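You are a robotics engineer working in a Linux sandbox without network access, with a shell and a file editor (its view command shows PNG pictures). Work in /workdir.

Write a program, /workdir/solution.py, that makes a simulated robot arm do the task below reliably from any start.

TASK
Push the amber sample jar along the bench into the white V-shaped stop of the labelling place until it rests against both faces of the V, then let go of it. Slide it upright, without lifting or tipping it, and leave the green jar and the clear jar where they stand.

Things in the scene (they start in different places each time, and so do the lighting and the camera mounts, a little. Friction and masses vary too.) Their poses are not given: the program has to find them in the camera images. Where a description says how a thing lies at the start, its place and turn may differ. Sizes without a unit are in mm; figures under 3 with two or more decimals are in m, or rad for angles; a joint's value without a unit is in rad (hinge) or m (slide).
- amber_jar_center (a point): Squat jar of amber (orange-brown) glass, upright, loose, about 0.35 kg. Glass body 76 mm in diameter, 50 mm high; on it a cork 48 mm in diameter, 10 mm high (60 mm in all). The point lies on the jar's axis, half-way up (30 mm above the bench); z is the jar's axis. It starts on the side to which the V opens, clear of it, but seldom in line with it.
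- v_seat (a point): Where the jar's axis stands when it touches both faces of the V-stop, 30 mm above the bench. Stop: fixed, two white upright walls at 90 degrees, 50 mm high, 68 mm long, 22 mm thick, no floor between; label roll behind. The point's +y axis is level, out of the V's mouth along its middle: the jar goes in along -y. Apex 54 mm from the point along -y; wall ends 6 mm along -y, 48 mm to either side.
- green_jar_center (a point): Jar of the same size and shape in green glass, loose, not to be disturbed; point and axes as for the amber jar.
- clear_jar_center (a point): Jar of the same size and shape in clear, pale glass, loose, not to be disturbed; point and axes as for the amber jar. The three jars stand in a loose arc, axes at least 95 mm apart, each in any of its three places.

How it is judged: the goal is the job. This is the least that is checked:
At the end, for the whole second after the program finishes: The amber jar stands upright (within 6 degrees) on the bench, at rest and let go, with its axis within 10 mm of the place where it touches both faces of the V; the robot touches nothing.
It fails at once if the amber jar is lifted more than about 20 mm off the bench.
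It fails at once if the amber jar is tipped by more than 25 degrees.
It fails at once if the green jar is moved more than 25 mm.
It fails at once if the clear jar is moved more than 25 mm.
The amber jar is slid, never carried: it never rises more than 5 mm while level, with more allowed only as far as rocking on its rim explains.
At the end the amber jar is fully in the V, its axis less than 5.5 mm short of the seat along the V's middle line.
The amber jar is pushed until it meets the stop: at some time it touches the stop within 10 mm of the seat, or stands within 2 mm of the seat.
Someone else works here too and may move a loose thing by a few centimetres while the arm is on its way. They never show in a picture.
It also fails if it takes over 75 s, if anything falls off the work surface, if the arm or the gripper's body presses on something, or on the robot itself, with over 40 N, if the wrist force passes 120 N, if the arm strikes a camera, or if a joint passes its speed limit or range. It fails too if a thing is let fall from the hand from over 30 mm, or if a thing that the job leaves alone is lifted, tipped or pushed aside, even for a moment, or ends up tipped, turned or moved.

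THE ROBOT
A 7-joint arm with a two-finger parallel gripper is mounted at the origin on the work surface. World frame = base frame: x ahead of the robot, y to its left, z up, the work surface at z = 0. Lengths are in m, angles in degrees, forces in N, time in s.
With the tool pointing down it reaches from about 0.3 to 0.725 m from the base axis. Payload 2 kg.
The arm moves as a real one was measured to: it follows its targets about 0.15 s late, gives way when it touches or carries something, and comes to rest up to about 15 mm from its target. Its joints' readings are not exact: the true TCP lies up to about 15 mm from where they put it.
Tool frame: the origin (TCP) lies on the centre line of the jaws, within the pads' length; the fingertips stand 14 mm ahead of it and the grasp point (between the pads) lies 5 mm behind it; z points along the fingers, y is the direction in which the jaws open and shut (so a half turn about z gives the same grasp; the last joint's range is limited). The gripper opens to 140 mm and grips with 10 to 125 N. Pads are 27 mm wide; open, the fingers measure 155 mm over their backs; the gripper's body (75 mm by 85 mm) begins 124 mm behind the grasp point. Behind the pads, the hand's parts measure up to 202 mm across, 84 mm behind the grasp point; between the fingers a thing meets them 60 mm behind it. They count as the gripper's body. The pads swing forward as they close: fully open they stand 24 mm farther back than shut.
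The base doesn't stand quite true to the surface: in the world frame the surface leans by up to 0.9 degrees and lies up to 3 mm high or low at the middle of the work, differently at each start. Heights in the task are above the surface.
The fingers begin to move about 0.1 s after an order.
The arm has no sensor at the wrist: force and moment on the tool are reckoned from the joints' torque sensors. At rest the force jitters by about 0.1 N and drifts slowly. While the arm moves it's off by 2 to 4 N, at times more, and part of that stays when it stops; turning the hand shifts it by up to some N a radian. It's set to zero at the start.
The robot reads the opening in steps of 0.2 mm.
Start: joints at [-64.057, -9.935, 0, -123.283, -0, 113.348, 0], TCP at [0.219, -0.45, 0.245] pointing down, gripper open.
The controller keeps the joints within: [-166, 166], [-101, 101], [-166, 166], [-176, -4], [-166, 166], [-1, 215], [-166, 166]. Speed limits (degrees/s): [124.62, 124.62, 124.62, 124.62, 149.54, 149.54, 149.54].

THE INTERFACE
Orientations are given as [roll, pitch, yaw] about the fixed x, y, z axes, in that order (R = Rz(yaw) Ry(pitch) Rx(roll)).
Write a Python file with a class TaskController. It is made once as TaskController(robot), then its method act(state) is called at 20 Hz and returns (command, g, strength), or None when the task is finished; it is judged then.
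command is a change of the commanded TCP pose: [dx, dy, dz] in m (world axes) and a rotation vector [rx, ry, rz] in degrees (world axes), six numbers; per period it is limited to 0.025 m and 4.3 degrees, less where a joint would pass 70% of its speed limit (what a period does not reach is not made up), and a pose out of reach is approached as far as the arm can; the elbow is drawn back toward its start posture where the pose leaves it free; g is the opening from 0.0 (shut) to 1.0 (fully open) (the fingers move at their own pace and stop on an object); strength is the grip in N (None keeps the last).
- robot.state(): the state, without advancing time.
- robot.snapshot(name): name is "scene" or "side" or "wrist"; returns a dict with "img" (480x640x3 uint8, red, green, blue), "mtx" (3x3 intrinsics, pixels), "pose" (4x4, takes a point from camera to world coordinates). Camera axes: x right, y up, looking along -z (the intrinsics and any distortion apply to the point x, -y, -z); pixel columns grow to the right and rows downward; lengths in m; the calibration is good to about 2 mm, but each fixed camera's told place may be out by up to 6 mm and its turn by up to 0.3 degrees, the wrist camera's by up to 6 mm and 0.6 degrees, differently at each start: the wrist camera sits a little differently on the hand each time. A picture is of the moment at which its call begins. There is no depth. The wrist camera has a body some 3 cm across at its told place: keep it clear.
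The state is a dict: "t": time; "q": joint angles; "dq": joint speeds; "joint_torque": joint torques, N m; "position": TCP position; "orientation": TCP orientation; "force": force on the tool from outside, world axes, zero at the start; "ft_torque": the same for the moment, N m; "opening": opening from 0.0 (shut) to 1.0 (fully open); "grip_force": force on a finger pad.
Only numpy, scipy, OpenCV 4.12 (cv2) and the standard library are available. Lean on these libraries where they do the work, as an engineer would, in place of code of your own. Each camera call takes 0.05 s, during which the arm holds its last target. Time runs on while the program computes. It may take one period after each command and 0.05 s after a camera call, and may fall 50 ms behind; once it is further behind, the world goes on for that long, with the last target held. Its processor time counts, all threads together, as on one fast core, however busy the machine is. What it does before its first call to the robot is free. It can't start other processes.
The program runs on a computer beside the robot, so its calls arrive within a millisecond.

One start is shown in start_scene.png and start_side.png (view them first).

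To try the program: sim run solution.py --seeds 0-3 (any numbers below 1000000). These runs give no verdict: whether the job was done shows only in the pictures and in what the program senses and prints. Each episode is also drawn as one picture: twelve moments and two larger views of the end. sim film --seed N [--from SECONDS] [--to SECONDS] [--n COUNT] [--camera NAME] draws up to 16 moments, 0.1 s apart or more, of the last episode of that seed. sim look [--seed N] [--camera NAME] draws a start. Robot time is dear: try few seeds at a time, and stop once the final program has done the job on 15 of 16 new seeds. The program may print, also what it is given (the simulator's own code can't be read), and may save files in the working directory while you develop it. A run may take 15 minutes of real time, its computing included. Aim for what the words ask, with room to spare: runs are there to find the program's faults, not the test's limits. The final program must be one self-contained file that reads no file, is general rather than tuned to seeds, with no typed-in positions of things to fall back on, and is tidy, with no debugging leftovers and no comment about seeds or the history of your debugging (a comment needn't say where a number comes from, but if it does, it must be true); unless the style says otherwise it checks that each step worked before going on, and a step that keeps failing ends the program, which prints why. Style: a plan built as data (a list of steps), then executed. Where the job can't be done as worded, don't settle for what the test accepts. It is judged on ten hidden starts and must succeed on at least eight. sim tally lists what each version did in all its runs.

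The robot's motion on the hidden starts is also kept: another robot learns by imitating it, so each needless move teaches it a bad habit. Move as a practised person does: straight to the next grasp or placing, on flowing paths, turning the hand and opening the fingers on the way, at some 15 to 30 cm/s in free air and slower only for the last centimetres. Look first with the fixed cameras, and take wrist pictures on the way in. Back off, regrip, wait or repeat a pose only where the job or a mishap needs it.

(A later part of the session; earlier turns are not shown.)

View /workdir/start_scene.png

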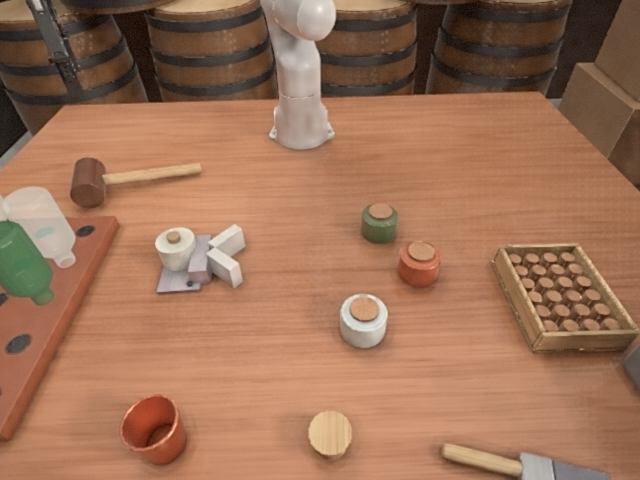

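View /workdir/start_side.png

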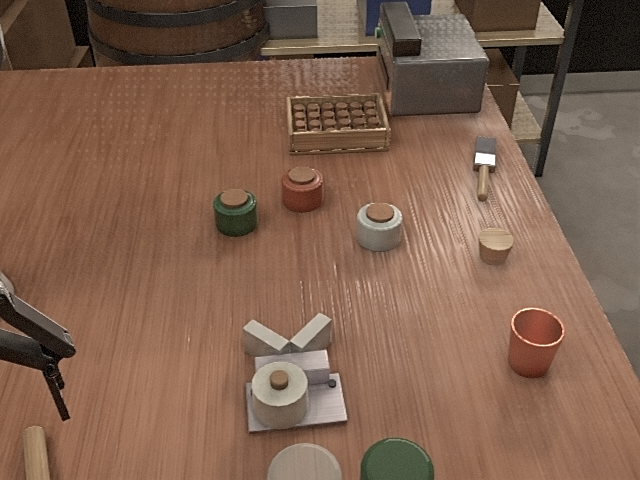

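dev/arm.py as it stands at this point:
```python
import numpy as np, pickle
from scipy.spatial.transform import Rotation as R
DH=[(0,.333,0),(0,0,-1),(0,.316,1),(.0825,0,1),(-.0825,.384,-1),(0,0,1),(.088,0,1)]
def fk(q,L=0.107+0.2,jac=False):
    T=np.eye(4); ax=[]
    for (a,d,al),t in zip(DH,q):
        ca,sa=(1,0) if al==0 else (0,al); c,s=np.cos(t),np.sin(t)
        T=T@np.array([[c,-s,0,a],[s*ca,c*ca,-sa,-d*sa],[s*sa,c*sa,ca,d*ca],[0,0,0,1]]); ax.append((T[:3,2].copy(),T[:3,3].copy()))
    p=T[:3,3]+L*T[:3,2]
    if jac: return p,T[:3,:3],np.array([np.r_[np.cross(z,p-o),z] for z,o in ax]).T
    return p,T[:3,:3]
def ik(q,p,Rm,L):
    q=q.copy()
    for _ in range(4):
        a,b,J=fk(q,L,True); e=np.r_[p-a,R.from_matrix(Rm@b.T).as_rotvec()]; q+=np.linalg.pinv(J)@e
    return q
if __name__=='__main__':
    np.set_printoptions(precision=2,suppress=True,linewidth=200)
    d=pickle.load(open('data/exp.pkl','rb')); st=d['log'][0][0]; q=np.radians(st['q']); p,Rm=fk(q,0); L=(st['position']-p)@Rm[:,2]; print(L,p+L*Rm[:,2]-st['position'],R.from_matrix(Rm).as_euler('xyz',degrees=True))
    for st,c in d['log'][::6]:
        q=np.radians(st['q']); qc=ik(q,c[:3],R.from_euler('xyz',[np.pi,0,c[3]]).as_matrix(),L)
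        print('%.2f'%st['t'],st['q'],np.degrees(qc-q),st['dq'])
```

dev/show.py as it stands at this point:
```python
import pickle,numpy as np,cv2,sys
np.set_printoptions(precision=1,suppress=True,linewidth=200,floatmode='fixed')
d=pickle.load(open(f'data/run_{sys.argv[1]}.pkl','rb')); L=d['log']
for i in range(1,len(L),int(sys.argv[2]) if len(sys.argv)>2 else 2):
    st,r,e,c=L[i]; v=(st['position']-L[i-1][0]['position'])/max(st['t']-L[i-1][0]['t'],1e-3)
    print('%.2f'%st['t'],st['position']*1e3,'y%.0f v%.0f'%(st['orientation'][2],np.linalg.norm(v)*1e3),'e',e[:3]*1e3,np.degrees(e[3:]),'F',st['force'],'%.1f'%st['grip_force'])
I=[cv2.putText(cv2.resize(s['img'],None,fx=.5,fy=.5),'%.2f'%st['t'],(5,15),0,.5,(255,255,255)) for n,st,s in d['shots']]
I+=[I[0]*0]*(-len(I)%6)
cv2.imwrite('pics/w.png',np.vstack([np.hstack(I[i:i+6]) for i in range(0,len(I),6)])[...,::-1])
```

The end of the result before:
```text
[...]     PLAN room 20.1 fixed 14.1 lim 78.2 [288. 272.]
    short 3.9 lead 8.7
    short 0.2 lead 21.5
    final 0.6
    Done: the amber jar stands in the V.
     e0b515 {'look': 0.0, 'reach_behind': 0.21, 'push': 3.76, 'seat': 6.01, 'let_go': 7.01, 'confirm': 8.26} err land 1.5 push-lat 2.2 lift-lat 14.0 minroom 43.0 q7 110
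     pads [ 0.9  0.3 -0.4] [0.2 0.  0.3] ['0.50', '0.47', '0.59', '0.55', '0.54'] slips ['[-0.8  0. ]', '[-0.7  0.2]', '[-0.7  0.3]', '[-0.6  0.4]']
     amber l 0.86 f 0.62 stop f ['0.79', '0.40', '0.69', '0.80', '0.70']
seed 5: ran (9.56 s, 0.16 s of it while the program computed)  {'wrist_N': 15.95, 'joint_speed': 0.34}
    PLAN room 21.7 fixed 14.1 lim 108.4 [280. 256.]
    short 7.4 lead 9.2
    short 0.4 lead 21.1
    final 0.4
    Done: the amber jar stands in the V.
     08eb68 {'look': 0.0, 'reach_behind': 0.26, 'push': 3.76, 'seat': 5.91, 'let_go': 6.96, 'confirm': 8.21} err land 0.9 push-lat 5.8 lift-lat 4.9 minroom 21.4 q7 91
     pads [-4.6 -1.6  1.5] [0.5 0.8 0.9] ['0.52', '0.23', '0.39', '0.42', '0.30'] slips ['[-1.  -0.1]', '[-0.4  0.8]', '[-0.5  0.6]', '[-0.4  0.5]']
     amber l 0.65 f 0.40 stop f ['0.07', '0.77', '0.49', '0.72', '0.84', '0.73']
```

```bash
cd /workdir; cat > dev/show2.py <<'E'
import pickle,numpy as np,sys
np.set_printoptions(precision=1,suppress=True,linewidth=220,floatmode='fixed',sign=' ')
L=pickle.load(open(f'data/run_{sys.argv[1]}.pkl','rb'))['log']
for st,r,e,c in L[::2]:
    if st['t']>float(sys.argv[2]): print('%.2f'%st['t'],'ref',r[:3]*1e3,'%.0f'%np.degrees(r[3]),'e',e[:3]*1e3,np.degrees(e[3:]),'c',c[:3]*1e3,np.degrees(c[3:]),'dq',st['dq'].round().astype(int),'%.1f'%st['grip_force'])
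E
python3 dev/show2.py 7a7fb2 3.5; python3 dev/show2.py 08eb68 5; grep -A40 "seed 5: " data/o1.txt | head -0; awk '/seed 5: /,0' data/o1.txt | grep -v pads | sed -n '28,75p'
```

```text
3.54 ref [ 551.1  172.1   59.6] 106 e [-1.5  0.3 -1.2] [ 0.1 -0.6 -0.7] c [ 8.9 -1.7 -0.1] [-0.8 -1.4 -0.2] dq [ 6 11 -6 -4 -4 15  7] 0.0
3.64 ref [ 551.1  172.1   47.3] 106 e [-1.3  0.3 -0.6] [ 0.1 -0.5 -0.4] c [ 8.5 -1.6 -0.2] [-0.8 -1.6 -0.2] dq [ 7 12 -7 -7 -4 20  6] 0.0
3.79 ref [ 551.0  172.3   35.0] 106 e [ 0.1  0.8  1.3] [ 0.1 -0.4 -0.1] c [ 8.9 -1.1  0.8] [-0.7 -1.7 -0.2] dq [ 6 13 -7 -6 -4 19  4] 0.0
3.89 ref [ 551.8  169.3   31.9] 106 e [-0.0  0.7  1.9] [ 0.1 -0.3 -0.1] c [ 8.9 -0.9  1.6] [-0.7 -1.8 -0.2] dq [ 5  9 -5 -2 -2 13  2] 0.0
3.99 ref [ 553.4  163.9   30.7] 106 e [-1.3 -0.0  0.7] [ 0.0 -0.1 -0.0] c [ 8.2 -1.1  1.5] [-0.7 -1.8 -0.2] dq [ 5  4 -6  0  0  7  0] 0.0
4.09 ref [ 554.6  156.0   30.1] 105 e [-2.5 -0.1 -1.2] [ 0.1  0.1  0.2] c [ 7.2 -1.1  0.8] [-0.7 -1.7 -0.1] dq [ 3  0 -7  0  0  2  0] 0.0
4.19 ref [ 554.4  145.7   29.9] 104 e [-3.2  0.7 -1.9] [ 0.2  0.2  0.7] c [ 6.0 -0.7 -0.0] [-0.6 -1.6  0.2] dq [ 0  0 -6  0 -1  0  0] 1.5
4.34 ref [ 552.9  125.0   29.7] 102 e [-3.6 -0.2 -0.2] [ 0.6  0.3  0.8] c [ 4.4 -1.0  0.2] [-0.3 -1.5  0.6] dq [ 0  0 -8 -2  0  5  0] 2.2
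4.44 ref [ 551.1  110.2   29.5] 101 e [-6.7 -2.2  0.2] [ 0.8  0.5  0.2] c [ 1.7 -2.1  0.4] [ 0.0 -1.2  0.5] dq [ 0 -2 -9 -3  2  3 -2] 2.6
4.54 ref [ 549.1   95.4   29.5] 101 e [-8.5 -2.9  0.2] [ 0.7  0.6 -0.2] c [-1.3 -3.2  0.5] [ 0.2 -1.0  0.4] dq [ -6  -7 -10 -10   8   4 -13] 2.7
4.69 ref [ 546.6   72.8   29.3] 103 e [-7.5  1.7 -0.2] [ 0.5  0.4 -0.1] c [-4.6 -1.6  0.3] [ 0.4 -0.9  0.3] dq [-12 -10  -8 -15   9   4 -24] 2.6
4.79 ref [ 546.9   57.9   29.2] 104 e [-5.1  4.7 -0.4] [ 0.4  0.2  0.2] c [-5.6  0.4  0.1] [ 0.5 -0.9  0.4] dq [-11  -9  -4 -13   5   3 -22] 2.2
4.89 ref [ 549.0   45.3   29.2] 106 e [-2.2  3.6 -0.6] [ 0.2  0.2  0.4] c [-5.6  1.4 -0.1] [ 0.5 -0.8  0.6] dq [ -9  -7  -3 -11   5   3 -27] 2.4
5.04 ref [ 550.6   30.8   29.2] 107 e [ 1.9 -1.5 -0.8] [ 0.0  0.0  0.6] c [-3.9 -0.3 -0.5] [ 0.5 -0.8  0.9] dq [ -8  -2  -4  -2   3   0 -30] 2.4
5.14 ref [ 552.2   25.0   29.2] 108 e [ 3.8 -2.5 -0.8] [-0.0 -0.0  0.7] c [-2.3 -1.4 -0.7] [ 0.5 -0.8  1.1] dq [ -8   0  -3   0   2   0 -25] 2.5
5.24 ref [ 553.3   20.4   29.2] 108 e [ 4.4 -1.8 -0.7] [-0.1  0.0  0.5] c [-0.8 -1.8 -0.9] [ 0.4 -0.8  1.3] dq [ -6   0  -3   0   2   0 -20] 2.6
5.34 ref [ 554.5   16.5   29.2] 108 e [ 4.6 -0.5 -0.9] [-0.1  0.0  0.2] c [ 0.6 -1.7 -1.3] [ 0.4 -0.8  1.2] dq [ -3   0  -3   0   0   0 -12] 2.3
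5.44 ref [ 555.9   12.7   29.2] 108 e [ 5.2  0.6 -1.1] [ 0.0  0.1 -0.2] c [ 2.3 -1.2 -1.6] [ 0.4 -0.8  1.1] dq [-1  0 -3  0  0  0 -7] 2.1
5.54 ref [ 557.5    9.1   29.2] 108 e [ 5.7  0.9 -1.2] [ 0.1  0.1 -0.5] c [ 3.8 -0.2 -2.0] [ 0.4 -0.8  0.9] dq [ 0  1 -3  1  0  0 -4] 1.9
5.64 ref [ 559.2    5.4   29.2] 108 e [ 5.6 -1.1 -1.1] [-0.0  0.2 -0.4] c [ 4.9  0.3 -2.3] [ 0.4 -0.8  0.7] dq [ 0  2 -1  3  2  0 -2] 2.5
5.74 ref [ 560.9    1.8   29.2] 108 e [ 4.8 -3.7 -1.1] [-0.1  0.3 -0.2] c [ 5.3  0.5 -2.6] [ 0.4 -0.8  0.7] dq [ 0  3 -2  4  2  0 -1] 2.9
5.84 ref [562.6  -1.8  29.2] 108 e [ 3.3 -6.1 -1.1] [-0.2  0.4 -0.1] c [ 4.9  0.3 -3.0] [ 0.4 -0.8  0.7] dq [ 0  3 -2  5  4 -2 -2] 3.9
5.94 ref [564.3  -5.4  29.2] 108 e [ 4.7 -9.5 -1.1] [-0.5  0.3  0.1] c [ 4.9  0.3 -3.3] [ 0.4 -0.8  0.8] dq [ 0  0 -1  0  4 -1 -4] 5.0
6.09 ref [ 559.8    6.0   29.2] 108 e [  7.2 -14.7  -1.1] [-0.8  0.2  0.1] c [ 6.5  0.8 -3.8] [ 0.4 -0.8  0.8] dq [ 0  1 -1  1  4 -2 -4] 5.8
6.19 ref [ 555.7   16.0   29.2] 108 e [  7.7 -15.6  -1.1] [-0.9  0.1  0.1] c [ 7.3  1.1 -4.1] [ 0.4 -0.8  0.9] dq [ 1  0  0  0  0  0  0] 4.7
6.29 ref [ 553.1   22.5   29.2] 108 e [ 4.8 -9.0 -0.9] [-0.9  0.1 -0.0] c [ 7.7  1.2 -4.3] [ 0.4 -0.8  0.8] dq [ 2  1  0  0  0  1  0] 1.7
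6.39 ref [ 551.6   26.2   30.9] 108 e [ 1.4 -1.9  0.9] [-0.9 -0.1 -0.4] c [ 8.0  0.2 -3.7] [ 0.0 -0.9  0.6] dq [ 6  2  0  0  0  0  0] 0.0
6.49 ref [ 551.0   27.8   39.7] 108 e [-0.6 -0.6  2.8] [-0.9 -0.3 -1.0] c [ 7.3  0.4 -2.4] [-0.2 -1.0  0.2] dq [ 7  1  0  0  0  0  5] 0.0
6.59 ref [ 550.8   28.3   55.2] 108 e [-2.6 -2.9  4.2] [-0.9 -0.2 -1.0] c [ 6.1 -0.9 -0.8] [-0.5 -1.1 -0.1] dq [ 6  0  0  2  0  0  7] 0.0
6.69 ref [ 550.7   28.4   72.2] 108 e [-7.2 -5.1  7.1] [-0.9  0.3 -0.7] c [ 3.0 -3.0  1.9] [-0.8 -0.8 -0.2] dq [ 2 -7  0  3 -1  0  6] 0.0
6.79 ref [ 550.7   28.4   86.5] 108 e [-13.4  -4.9   8.0] [-0.8  1.3 -0.4] c [-2.5 -4.4  4.6] [-1.0 -0.2 -0.3] dq [  0 -19  -1   3  -1 -15   3] 0.0
6.89 ref [ 550.7   28.4   96.9] 108 e [-13.7  -2.7   4.8] [-0.6  1.6 -0.2] c [-6.8 -4.8  5.4] [-1.1  0.3 -0.3] dq [  0 -26  -1   3   0 -30   1] 0.0
6.99 ref [ 550.7   28.4  103.5] 108 e [-8.7 -0.6 -1.2] [-0.4  1.2 -0.1] c [-8.3 -4.5  3.7] [-1.2  0.6 -0.3] dq [  0 -25   0   0   0 -30   0] 0.0
7.09 ref [ 550.7   28.4  107.1] 108 e [-2.4  0.1 -5.5] [-0.2  0.7 -0.0] c [-7.6 -4.2  1.0] [-1.2  0.7 -0.3] dq [  1 -15   0   0   0 -19   1] 0.0
7.19 ref [ 550.7   28.4  108.6] 108 e [ 1.6 -0.3 -4.8] [-0.1  0.3 -0.0] c [-6.2 -4.4 -0.4] [-1.2  0.7 -0.3] dq [ 1 -3  0  0  0 -6  1] 0.0
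5.01 ref [616.9 -27.1  27.7] 86 e [ 0.5 -1.2  0.8] [-0.0  0.1 -0.2] c [ 1.6  2.6  0.3] [ 0.6 -0.9  0.3] dq [-6  0 -6  0  4  0 -1] 1.4
5.11 ref [617.4 -42.1  27.6] 85 e [ 1.3 -1.1  0.7] [ 0.0  0.1 -0.1] c [ 2.1  2.2  0.5] [ 0.6 -0.8  0.3] dq [-7  0 -8  0  4  0 -1] 1.2
5.26 ref [617.4 -64.7  27.5] 82 e [ 2.9  2.5  0.5] [ 0.2  0.1  0.0] c [ 3.8  4.0  0.7] [ 0.7 -0.8  0.3] dq [-9  0 -8  1  4  0 -2] 0.9
5.36 ref [616.7 -79.6  27.5] 81 e [ 3.8  4.0  0.0] [ 0.2  0.2 -0.0] c [ 5.1  5.5  0.6] [ 0.8 -0.7  0.3] dq [-8  0 -5  1  4  0 -1] 0.4
5.46 ref [615.3 -94.1  27.4] 79 e [ 2.7  2.1 -1.2] [ 0.1  0.4 -0.1] c [ 5.7  5.8 -0.0] [ 0.8 -0.6  0.3] dq [-6  1 -5  4  5  0  0] 0.4
5.61 ref [ 609.9 -110.4   27.3] 77 e [-0.2 -1.9 -1.6] [-0.0  0.6 -0.4] c [ 5.0  4.0 -0.9] [ 0.8 -0.2  0.0] dq [-7  3 -6  4  5  0  0] 0.7
5.71 ref [ 606.9 -117.1   27.1] 76 e [-2.1 -2.3 -1.3] [-0.0  0.7 -0.5] c [ 3.9  3.2 -1.2] [ 0.8  0.0 -0.2] dq [-7  2 -5  2  3  0  0] 0.7
5.81 ref [ 605.1 -122.6   27.1] 76 e [-3.8 -1.5 -1.1] [-0.1  0.7 -0.6] c [ 2.4  2.9 -1.4] [ 0.7  0.2 -0.4] dq [-5  0 -4  0  3  0  0] 0.9
5.91 ref [ 603.7 -127.0   27.0] 76 e [-6.2 -0.7 -1.2] [-0.1  0.7 -0.7] c [ 0.0  2.9 -1.8] [ 0.7  0.4 -0.6] dq [-4  0 -2  0  1  0  0] 0.8
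6.01 ref [ 602.5 -130.9   27.0] 76 e [-7.1 -1.1 -1.0] [-0.1  0.6 -0.4] c [-2.4  2.5 -2.1] [ 0.7  0.6 -0.7] dq [-3  0 -1  0  0  0  0] 1.0
6.11 ref [ 601.4 -134.7   27.0] 76 e [-7.0 -2.1 -0.4] [-0.1  0.5  0.0] c [-4.4  1.6 -2.1] [ 0.6  0.8 -0.6] dq [-2  0 -1 -1  0  0  0] 1.3
6.21 ref [ 600.2 -138.5   27.0] 76 e [-6.3 -2.5  0.3] [-0.1  0.4  0.4] c [-6.2  0.8 -1.8] [ 0.6  0.9 -0.3] dq [-3  0 -1 -1  0  0  0] 1.6
6.31 ref [ 599.0 -142.4   27.0] 76 e [-5.5 -2.3  0.9] [-0.1  0.3  0.8] c [-7.0  2.3 -1.4] [ 0.6  0.7 -0.0] dq [-2  0  0  0  5 -2 -3] 3.8
6.41 ref [ 597.9 -146.2   27.0] 76 e [-6.2 -5.9  0.9] [-0.3  0.3  0.8] c [-8.1  2.7 -1.1] [ 0.6  0.7  0.2] dq [-1  0  0 -1  2  0 -4] 3.4
6.56 ref [ 594.9 -151.6   26.7] 76 e [ -6.1 -10.7   0.9] [-0.5  0.3  0.5] c [-9.1  3.0 -0.8] [ 0.6  0.7  0.4] dq [-2 -2  0 -3  2  0 -5] 4.0
6.66 ref [ 593.6 -155.3   26.6] 76 e [ -4.8 -12.5   0.8] [-0.7  0.2  0.3] c [-9.0  2.9 -0.5] [ 0.6  0.7  0.5] dq [-3 -3  0 -4  2  0 -6] 4.5
6.76 ref [ 592.3 -159.1   26.6] 76 e [ -3.4 -14.5   0.7] [-0.9  0.1  0.3] c [-8.3  2.7 -0.4] [ 0.6  0.7  0.5] dq [-3 -2  1 -3  5  1 -7] 6.6
6.86 ref [ 591.2 -163.0   26.6] 76 e [ -5.1 -18.5   0.3] [-1.2  0.2  0.2] c [-8.3  2.7 -0.4] [ 0.6  0.7  0.6] dq [-1  0  0  0  4  0 -5] 6.2
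7.01 ref [ 594.4 -151.1   26.6] 76 e [ -6.9 -24.0   0.2] [-1.6  0.3  0.2] c [-9.0  2.9 -0.3] [ 0.6  0.7  0.6] dq [-2  0  1  0  4  0 -4] 6.9
7.11 ref [ 597.8 -138.4   26.6] 76 e [ -7.2 -25.4   0.2] [-1.8  0.3  0.1] c [-9.3  3.0 -0.3] [ 0.6  0.7  0.7] dq [ 0  0  1  0  0  0  0] 4.6
7.21 ref [ 600.3 -129.4   26.6] 76 e [ -5.1 -18.1   0.3] [-1.8  0.3  0.0] c [-9.4  3.0 -0.2] [ 0.6  0.7  0.6] dq [ 0  0  1  0 -2  0  0] 2.4
7.31 ref [ 601.8 -123.8   26.6] 76 e [-1.2 -7.4  0.9] [-1.7  0.2 -0.4] c [-9.0  2.9  0.2] [ 0.6  0.7  0.4] dq [ 2  0  2 -2 -3  0  2] 0.1
7.41 ref [ 602.6 -120.9   31.8] 76 e [ 3.0 -4.0  2.9] [-1.7 -0.1 -0.7] c [-7.7  0.5  1.5] [-0.4  0.7  0.1] dq [ 6  0  3 -2 -2  0  8] 0.0
7.51 ref [ 602.9 -119.8   44.1] 76 e [ 3.8 -4.9  3.6] [-1.5 -0.2 -0.8] c [-6.3 -1.2  2.8] [-0.8  0.6 -0.1] dq [ 7 -1  0  0 -8  0 13] 0.0
7.61 ref [ 603.0 -119.5   61.1] 76 e [ 1.7 -5.3  4.2] [-0.9 -0.0 -0.7] c [-6.1 -2.9  4.2] [-0.9  0.6 -0.3] dq [ 4 -5  0  2 -7 -1 11] 0.0
7.71 ref [ 603.0 -119.4   77.2] 76 e [-2.7 -3.8  3.6] [-0.4  0.5 -0.4] c [-7.9 -3.8  5.2] [-0.9  0.9 -0.4] dq [  0 -13   0   6  -4 -15   5] 0.0
7.81 ref [ 603.0 -119.4   89.4] 76 e [-4.8 -1.3  0.7] [-0.1  0.7 -0.2] c [-9.9 -3.6  4.8] [-0.9  1.1 -0.4] dq [  0 -19  -2   7  -1 -25   1] 0.0
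7.91 ref [ 603.0 -119.4   97.7] 76 e [-3.5  0.3 -3.2] [-0.1  0.6 -0.1] c [-10.8  -3.1   3.0] [-0.9  1.3 -0.4] dq [  0 -19  -1   4   0 -24   0] 0.0
8.01 ref [ 603.0 -119.4  102.7] 76 e [ 0.2 -0.0 -5.0] [-0.1  0.3 -0.0] c [-9.9 -3.1  1.0] [-1.0  1.3 -0.4] dq [  0 -13   0   0   0 -16   1] 0.0
8.11 ref [ 603.0 -119.4  105.0] 76 e [ 3.3 -0.5 -3.1] [-0.2  0.0  0.0] c [-8.2 -3.4  0.4] [-1.0  1.3 -0.4] dq [ 0 -4  0  0 -1 -6  1] 0.0
8.26 ref [ 603.0 -119.4  105.6] 76 e [ 4.4 -0.3  2.2] [-0.1 -0.1  0.0] c [-7.4 -3.5  0.8] [-1.1  1.3 -0.4] dq [ 0  0  0  0 -1 -1  0] 0.0
        jar False [693.7 139.1   0. ] [ 0.6 -0.5  0. ] l0.90 f0.83
      3.36 wrist
        jar True [609.5  70.6   0.4] [ 0.7  0.8 -0.8] l0.89 f0.69
        jar False [469.2 101.5   1.9] [0.8 0.9 1. ] l1.00 f0.80
        jar False [697.7 131.    3.4] [ 0.9  1.1 -0.4] l0.71 f0.68
      3.66 wrist
        jar True [609.6  71.8  -0.5] [ 0.   1.2 -1. ] l0.81 f0.79
        jar False [469.  102.4   1.5] [-0.2  0.9 -0.3] l0.96 f0.75
        jar False [697.3 132.3   3.5] [-0.4  1.2  0. ] l0.70 f0.62
    3.76 push
      4.26 wrist
        jar True [610.3  70.   -0.5] [-1.  -0.1  0.1] l0.84 f0.73
        jar False [468.7 102.9   1.4] [-0.3  0.5 -0.1] l0.95 f0.61
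        jar False [716.3 142.4  -4.5] [19.  10.2 -7.9] l0.62 f0.13
        slip [-1.  -0.1] room 21.4
      4.86 wrist
        jar True [615.2 -12.2  -0.8] [-0.4  0.8 -0.3] l0.86 f0.71
        jar False [467.9 101.8   1.5] [-0.8 -1.1  0.1] l0.55 f0.32
        slip [-0.4  0.8] room 86.3
      5.21 wrist
        jar True [611.9 -63.5  -0.9] [-0.5  0.6 -0.1] l0.84 f0.71
        slip [-0.5  0.6] room 137.1
      5.56 wrist
        jar True [ 610.  -113.5   -1.6] [-0.4  0.5 -0.7] l0.86 f0.67
        stop [ 591.8 -170.4   -1.3 -290.8] [-3.7  3.5 -1.7  4. ] f0.49
        slip [-0.4  0.5] room 164.2
    5.91 seat
      6.46 wrist
        jar True [ 596.6 -167.1   -2.2] [-0.1  1.1 -0.6] l0.78 f0.63
        stop [ 590.1 -170.5   -2.7 -289.6] [-1.7 -0.2 -1.3  1.2] f0.72
        short 7.4 lead 9.2
      6.91 wrist
        jar True [ 589.6 -171.2   -2.5] [ 0.1  1.3 -0.3] l0.90 f0.65
        stop [ 589.8 -170.9   -2.8 -290.4] [-0.3 -0.3 -0.1 -0.8] f0.84
        short 0.4 lead 21.1
    6.96 let_go
    8.21 confirm
      8.21 wrist
        jar True [ 590.2 -172.2   -5.5] [ 0.6 -1.1 -3.1] l0.94 f0.68
        stop [ 590.3 -171.8   -1.4 -292.8] [ 0.5 -0.9  1.4 -2.4] f0.73
        final 0.4
    Done: the amber jar stands in the V.
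    log 08eb68
seed 0 drawn, picture: /workdir/pics/film_16_0.png
seed 1 drawn, picture: /workdir/pics/film_16_1.png
seed 3 drawn, picture: /workdir/pics/film_16_3.png
seed 5 drawn, picture: /workdir/pics/film_16_5.png
4 run
```

```bash
cd /workdir; cat > dev/jfit.py <<'E'
import numpy as np,pickle,sys,glob
sys.path.insert(0,'dev'); from arm import *
from scipy import optimize
np.set_printoptions(precision=3,suppress=True,linewidth=200)
LT=.336866
def att(p): return (R.from_rotvec([p[3],p[4],0])*R.from_euler('z',p[5])*R.from_euler('x',np.pi)).as_matrix()
data=[]
for f in sorted(glob.glob('data/run_*.pkl')):
    if 'c0097e' in f: continue
    L=pickle.load(open(f,'rb'))['log'][:-1]; t=np.array([l[0]['t'] for l in L]); Q=np.radians([l[0]['q'] for l in L])
    ref=np.array([np.r_[l[1][:3],0,0,l[1][3]] for l in L]); dt=np.diff(t,prepend=t[0]-.05); pause=np.r_[dt[1:]>.08,False]
    tgt=ref+pause[:,None]*np.diff(ref,axis=0,prepend=ref[:1])*.025/np.clip(dt,.05,.1)[:,None]+np.array([l[3] for l in L])
    s=tgt[0].copy(); QC=[]
    for i in range(len(L)):
        d=tgt[i]-s; d[:3]*=min(1,.0245/(np.linalg.norm(d[:3])+1e-12)); d[3:]*=min(1,.0733/(np.linalg.norm(d[3:])+1e-12)); s=s+d
        QC.append(ik(np.array([np.interp(t[i]+.2,t,Q[:,j]) for j in range(7)]),s[:3],att(s),LT))
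    ok=np.cumsum([l[0]['grip_force']>3 for l in L])==0
    data.append((t[ok],np.degrees(Q[ok]),np.degrees(QC)[ok]))
h=.005
def simj(P,t,Q,QC):  # P (n,4,7): f,tau,m,delay
    f,tau,m,dl=P.transpose(1,0,2); tt=np.arange(t[0],t[-1]+h,h); q=np.tile(Q[0],(len(P),1)); v=0*q; out=[]
    tk=np.c_[t,t+.0499].ravel(); U=np.stack([np.vstack([QC[:1],QC[:-1]]),QC],1).reshape(-1,7)
    UU=np.stack([np.interp(tt[:,None]-dl[:,j],tk,U[:,j]) for j in range(7)],-1)
    for u in UU:
        out.append(q); p=m*v+h*(u-q); v=np.sign(p)*np.maximum(np.abs(p)-h*f,0)/(m+h*tau); q=q+h*v
    return np.array(out)[np.round((t-t[0])/h).astype(int)]-Q[:,None]
P=np.array([[.5,.5,.3,.6,1.2,1.4,1.2],[.1,.16,.12,.16,.15,.15,.16],[.005]*7,[.03]*7])
for it in range(12):
    st=np.array([.05,.005,.0005,.005]); PP=np.array([P]+[P+np.eye(4)[k][:,None]*st[k] for k in range(4)])
    E=np.concatenate([simj(PP,*d) for d in data]); print(it,E[:,0].std(0))
    for j in range(7):
        J=(E[:,1:,j]-E[:,:1,j]); P[:,j]-=.7*np.linalg.solve(J.T@J+.02*np.eye(4),J.T@E[:,0,j])*st
    P=np.maximum(P,[[0],[.01],[.0002],[0]])
print(P); np.save('data/P.npy',P)
E
python3 dev/jfit.py
```

```text
0 [0.39  0.684 0.762 0.774 0.283 0.785 0.656]
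1 [0.322 0.553 0.517 0.516 0.253 0.767 0.498]
2 [0.313 0.528 0.5   0.484 0.283 0.766 0.476]
3 [0.311 0.522 0.508 0.481 0.303 0.767 0.473]
4 [0.311 0.521 0.509 0.481 0.315 0.767 0.472]
5 [0.311 0.522 0.517 0.481 0.323 0.767 0.472]
6 [0.311 0.522 0.517 0.481 0.328 0.767 0.472]
7 [0.311 0.522 0.525 0.48  0.332 0.767 0.472]
8 [0.311 0.523 0.526 0.48  0.336 0.767 0.472]
9 [0.311 0.523 0.533 0.48  0.34  0.767 0.472]
10 [0.31  0.524 0.535 0.48  0.344 0.767 0.472]
11 [0.31  0.524 0.541 0.48  0.347 0.767 0.472]
[[0.354 0.561 0.006 0.611 0.366 0.817 0.856]
 [0.131 0.183 0.14  0.17  0.292 0.184 0.158]
 [0.007 0.017 0.01  0.004 0.    0.003 0.001]
 [0.023 0.016 0.    0.059 0.    0.038 0.061]]
```

```bash
cd /workdir; cat >> dev/jfit.py <<'E'
import cv2
im=np.full((1250,1900,3),255,np.uint8)
for r,d in enumerate(data[:4]):
    t,Q,QC=d; E=simj(P[None],*d)[:,0]
    for k,j in enumerate((0,1,3,4,5)):
        o=np.array([10+470*r,125+250*k]); cv2.line(im,o,o+[450,0],(200,)*3)
        for y,c in(((QC-Q)[:,j]*15,(0,0,0)),(E[:,j]*60,(0,0,255)),(np.gradient(Q[:,j],t)*2.5,(0,160,0))): cv2.polylines(im,[(o+np.c_[t*65,-y]).astype(np.int32)],False,c)
cv2.imwrite('pics/o.png',im)
E
python3 dev/jfit.py >/dev/null
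```

View /workdir/pics/o.png

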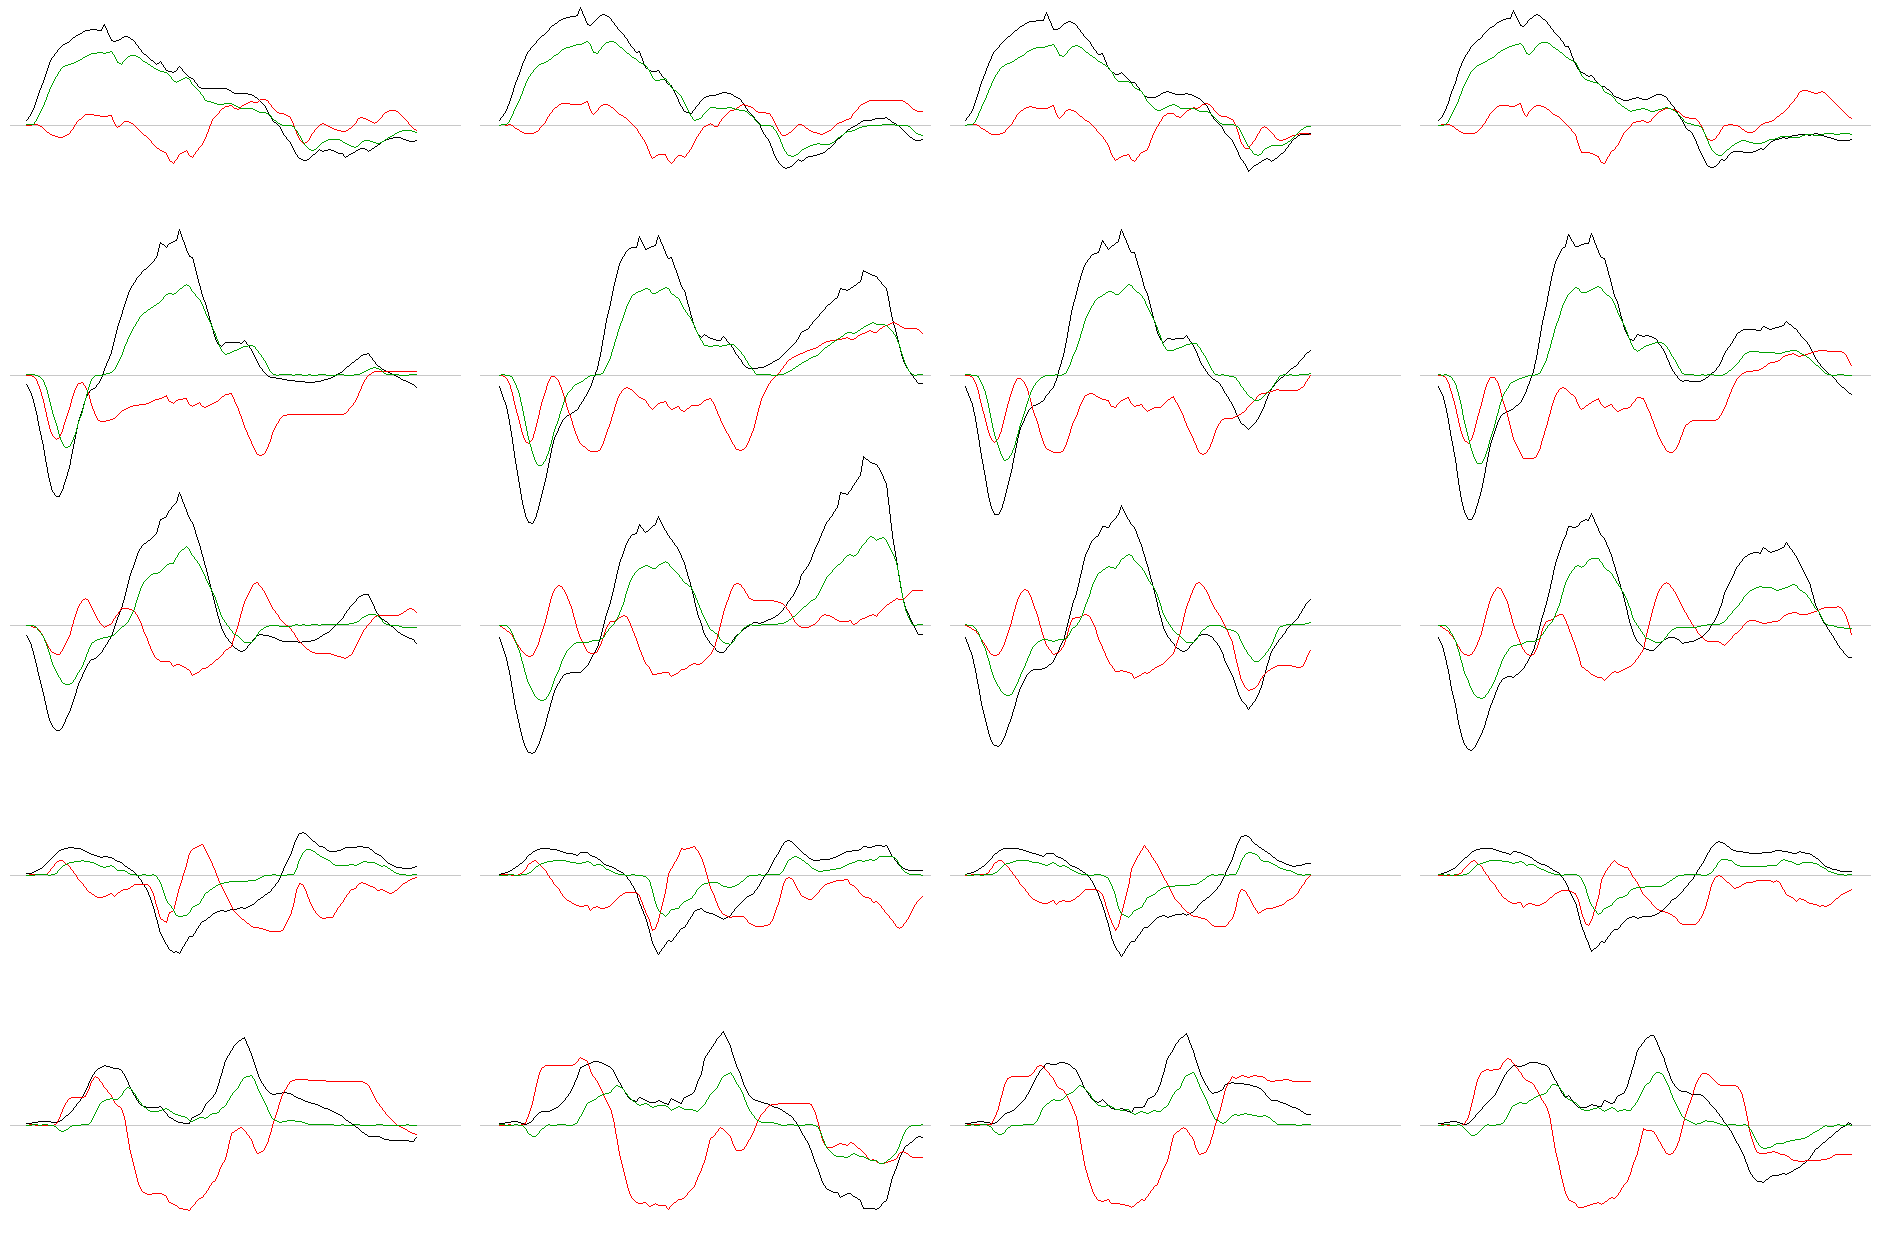

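```bash
cd /workdir; python3 - <<'E'
s=open('dev/jfit.py').read(); open('dev/jdata.py','w').write(s[:s.index('h=.005')])
E
cat > dev/jmodel.py <<'E'
import numpy as np,sys
sys.path.insert(0,'dev'); from arm import *
def massm(q):
    T=np.eye(4); ax=[]; M=np.zeros((7,7))
    ms=[4.97,.65,3.23,3.59,1.23,1.67,2.0]; cs=[(0,0,-.05),(0,-.03,0),(.03,.04,-.07),(-.05,.1,.03),(-.01,.04,-.04),(.06,-.01,-.01),(0,0,.14)]
    for i,((a,d,al),t) in enumerate(zip(DH,q)):
        ca,sa=(1,0) if al==0 else (0,al); c,s=np.cos(t),np.sin(t)
        T=T@np.array([[c,-s,0,a],[s*ca,c*ca,-sa,-d*sa],[s*sa,c*sa,ca,d*ca],[0,0,0,1]]); ax.append((T[:3,2].copy(),T[:3,3].copy()))
        p=T[:3,3]+T[:3,:3]@cs[i]; Jv=np.zeros((3,7)); Jw=np.zeros((3,7))
        for k,(z,o) in enumerate(ax): Jv[:,k]=np.cross(z,p-o); Jw[:,k]=z
        M+=ms[i]*(Jv.T@Jv+.005*Jw.T@Jw)
    return M
KQ=np.array([40,30,50,25,35,25,10.]); DQ=np.array([4,6,5,5,3,2,1.])
# params: f(7), kx, kr, dx, dr, dscale, armature, delay, lever
def mats(P,J0):
    # J0: jacobian at flange, and tool z
    J,z=J0; S=np.array([[0,-z[2],z[1]],[z[2],0,-z[0]],[-z[1],z[0],0]]); Jv=J[None,:3]-P[:,14,None,None]*(S@J[3:])[None]
    A=Jv.transpose(0,2,1)@Jv; B=J[3:].T@J[3:]; g=lambda i:P[:,i,None,None]
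    return np.diag(KQ)+g(7)*A+g(8)*B, g(11)*np.diag(DQ)+g(9)*A+g(10)*B
def stepq(q,v,u,K,D,M,f,h,fr):
    A=M+h*D; b=np.einsum('nij,nj->ni',M,v)+h*np.einsum('nij,nj->ni',K,u-q); v=v.copy()
    for _ in range(5):
        for j in range(7):
            r=b[:,j]-(A[:,j]*v).sum(1)+A[:,j,j]*v[:,j]; v[:,j]=np.sign(r)*np.maximum(np.abs(r)-h*f[:,j],0)/A[:,j,j]
    return q+h*v,v
def flange(q):
    p,Rm,J=fk(q,.107,True); return J,Rm[:,2]
E
cat > dev/jfit2.py <<'E'
import sys; sys.path.insert(0,'dev')
from jdata import *; from jmodel import *
h=.01
pre=[([flange(np.radians(q)) for q in Q],[massm(np.radians(q)) for q in Q]) for t,Q,QC in data]
def simj(P,d,pr):
    t,Q,QC=d; Q=np.radians(Q); QC=np.radians(QC); tt=np.arange(t[0],t[-1]+h,h); q=np.tile(Q[0],(len(P),1)); v=0*q; out=[]
    tk=np.c_[t,t+.0499].ravel(); U=np.stack([np.vstack([QC[:1],QC[:-1]]),QC],1).reshape(-1,7)
    UU=np.stack([np.interp(tt[:,None]-P[:,13],tk,U[:,j]) for j in range(7)],-1); last=-1
    for x,u in zip(tt,UU):
        i=min(np.searchsorted(t,x),len(t)-1)
        if i!=last: K,D=mats(P,pr[0][i]); M=pr[1][i]+P[:,12,None,None]*np.eye(7); last=i
        out.append(q); q,v=stepq(q,v,u,K,D,M,P[:,:7],h,0)
    return np.degrees(np.array(out)[np.round((t-t[0])/h).astype(int)]-Q[:,None])
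P=np.array([1,1,.8,1,.8,.5,.5,400,15,37,2,1,.1,.03,0.]); st=np.r_[[.05]*7,20,1,2,.1,.04,.02,.005,.01]
for it in range(8):
    PP=np.vstack([P,P+np.diag(st)]); E=np.concatenate([simj(PP,d,p) for d,p in zip(data[:4],pre)]); print(it,E[:,0].std(0),P,flush=True)
    E=E*[1,1,.3,1,1,1,.5]; J=(E[:,1:]-E[:,:1]).transpose(0,2,1).reshape(-1,len(P)); P=P-.8*np.linalg.solve(J.T@J+.02*np.eye(len(P)),J.T@E[:,0].ravel())*st; P[:14]=np.maximum(P[:14],0)
np.save('data/P.npy',P)
E
OMP_NUM_THREADS=1 python3 dev/jfit2.py
```

```text
0 [0.523 0.267 0.584 0.261 0.276 0.491 1.206] [  1.     1.     0.8    1.     0.8    0.5    0.5  400.    15.    37.     2.     1.     0.1    0.03   0.  ]
1 [0.261 0.261 0.409 0.22  0.22  0.196 0.379] [  0.906   1.116   0.309   1.125   0.812   0.717   0.433 633.05   15.376  45.883   2.074   0.979   0.042   0.062  -0.015]
2 [0.258 0.237 0.35  0.191 0.238 0.125 0.165] [  0.841   1.196   0.131   1.155   0.814   0.782   0.413 748.406  16.087  43.769   2.136   1.003   0.033   0.069  -0.01 ]
3 [0.261 0.238 0.346 0.182 0.246 0.129 0.126] [  0.808   1.235   0.048   1.144   0.816   0.807   0.412 787.73   16.697  41.589   2.181   1.021   0.034   0.07   -0.008]
4 [0.263 0.238 0.351 0.179 0.248 0.134 0.12 ] [  0.793   1.25    0.002   1.133   0.82    0.819   0.416 798.695  17.26   40.434   2.228   1.029   0.033   0.071  -0.007]
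5 [0.263 0.238 0.351 0.177 0.249 0.136 0.118] [  0.787   1.256   0.      1.127   0.823   0.826   0.419 801.953  17.69   40.015   2.269   1.031   0.033   0.071  -0.007]
6 [0.264 0.238 0.351 0.177 0.25  0.137 0.118] [  0.785   1.258   0.      1.124   0.825   0.83    0.421 802.821  17.924  39.911   2.295   1.031   0.033   0.072  -0.006]
7 [0.264 0.238 0.35  0.177 0.25  0.137 0.117] [  0.785   1.259   0.      1.123   0.827   0.832   0.422 803.207  18.066  39.902   2.311   1.031   0.033   0.072  -0.006]
```

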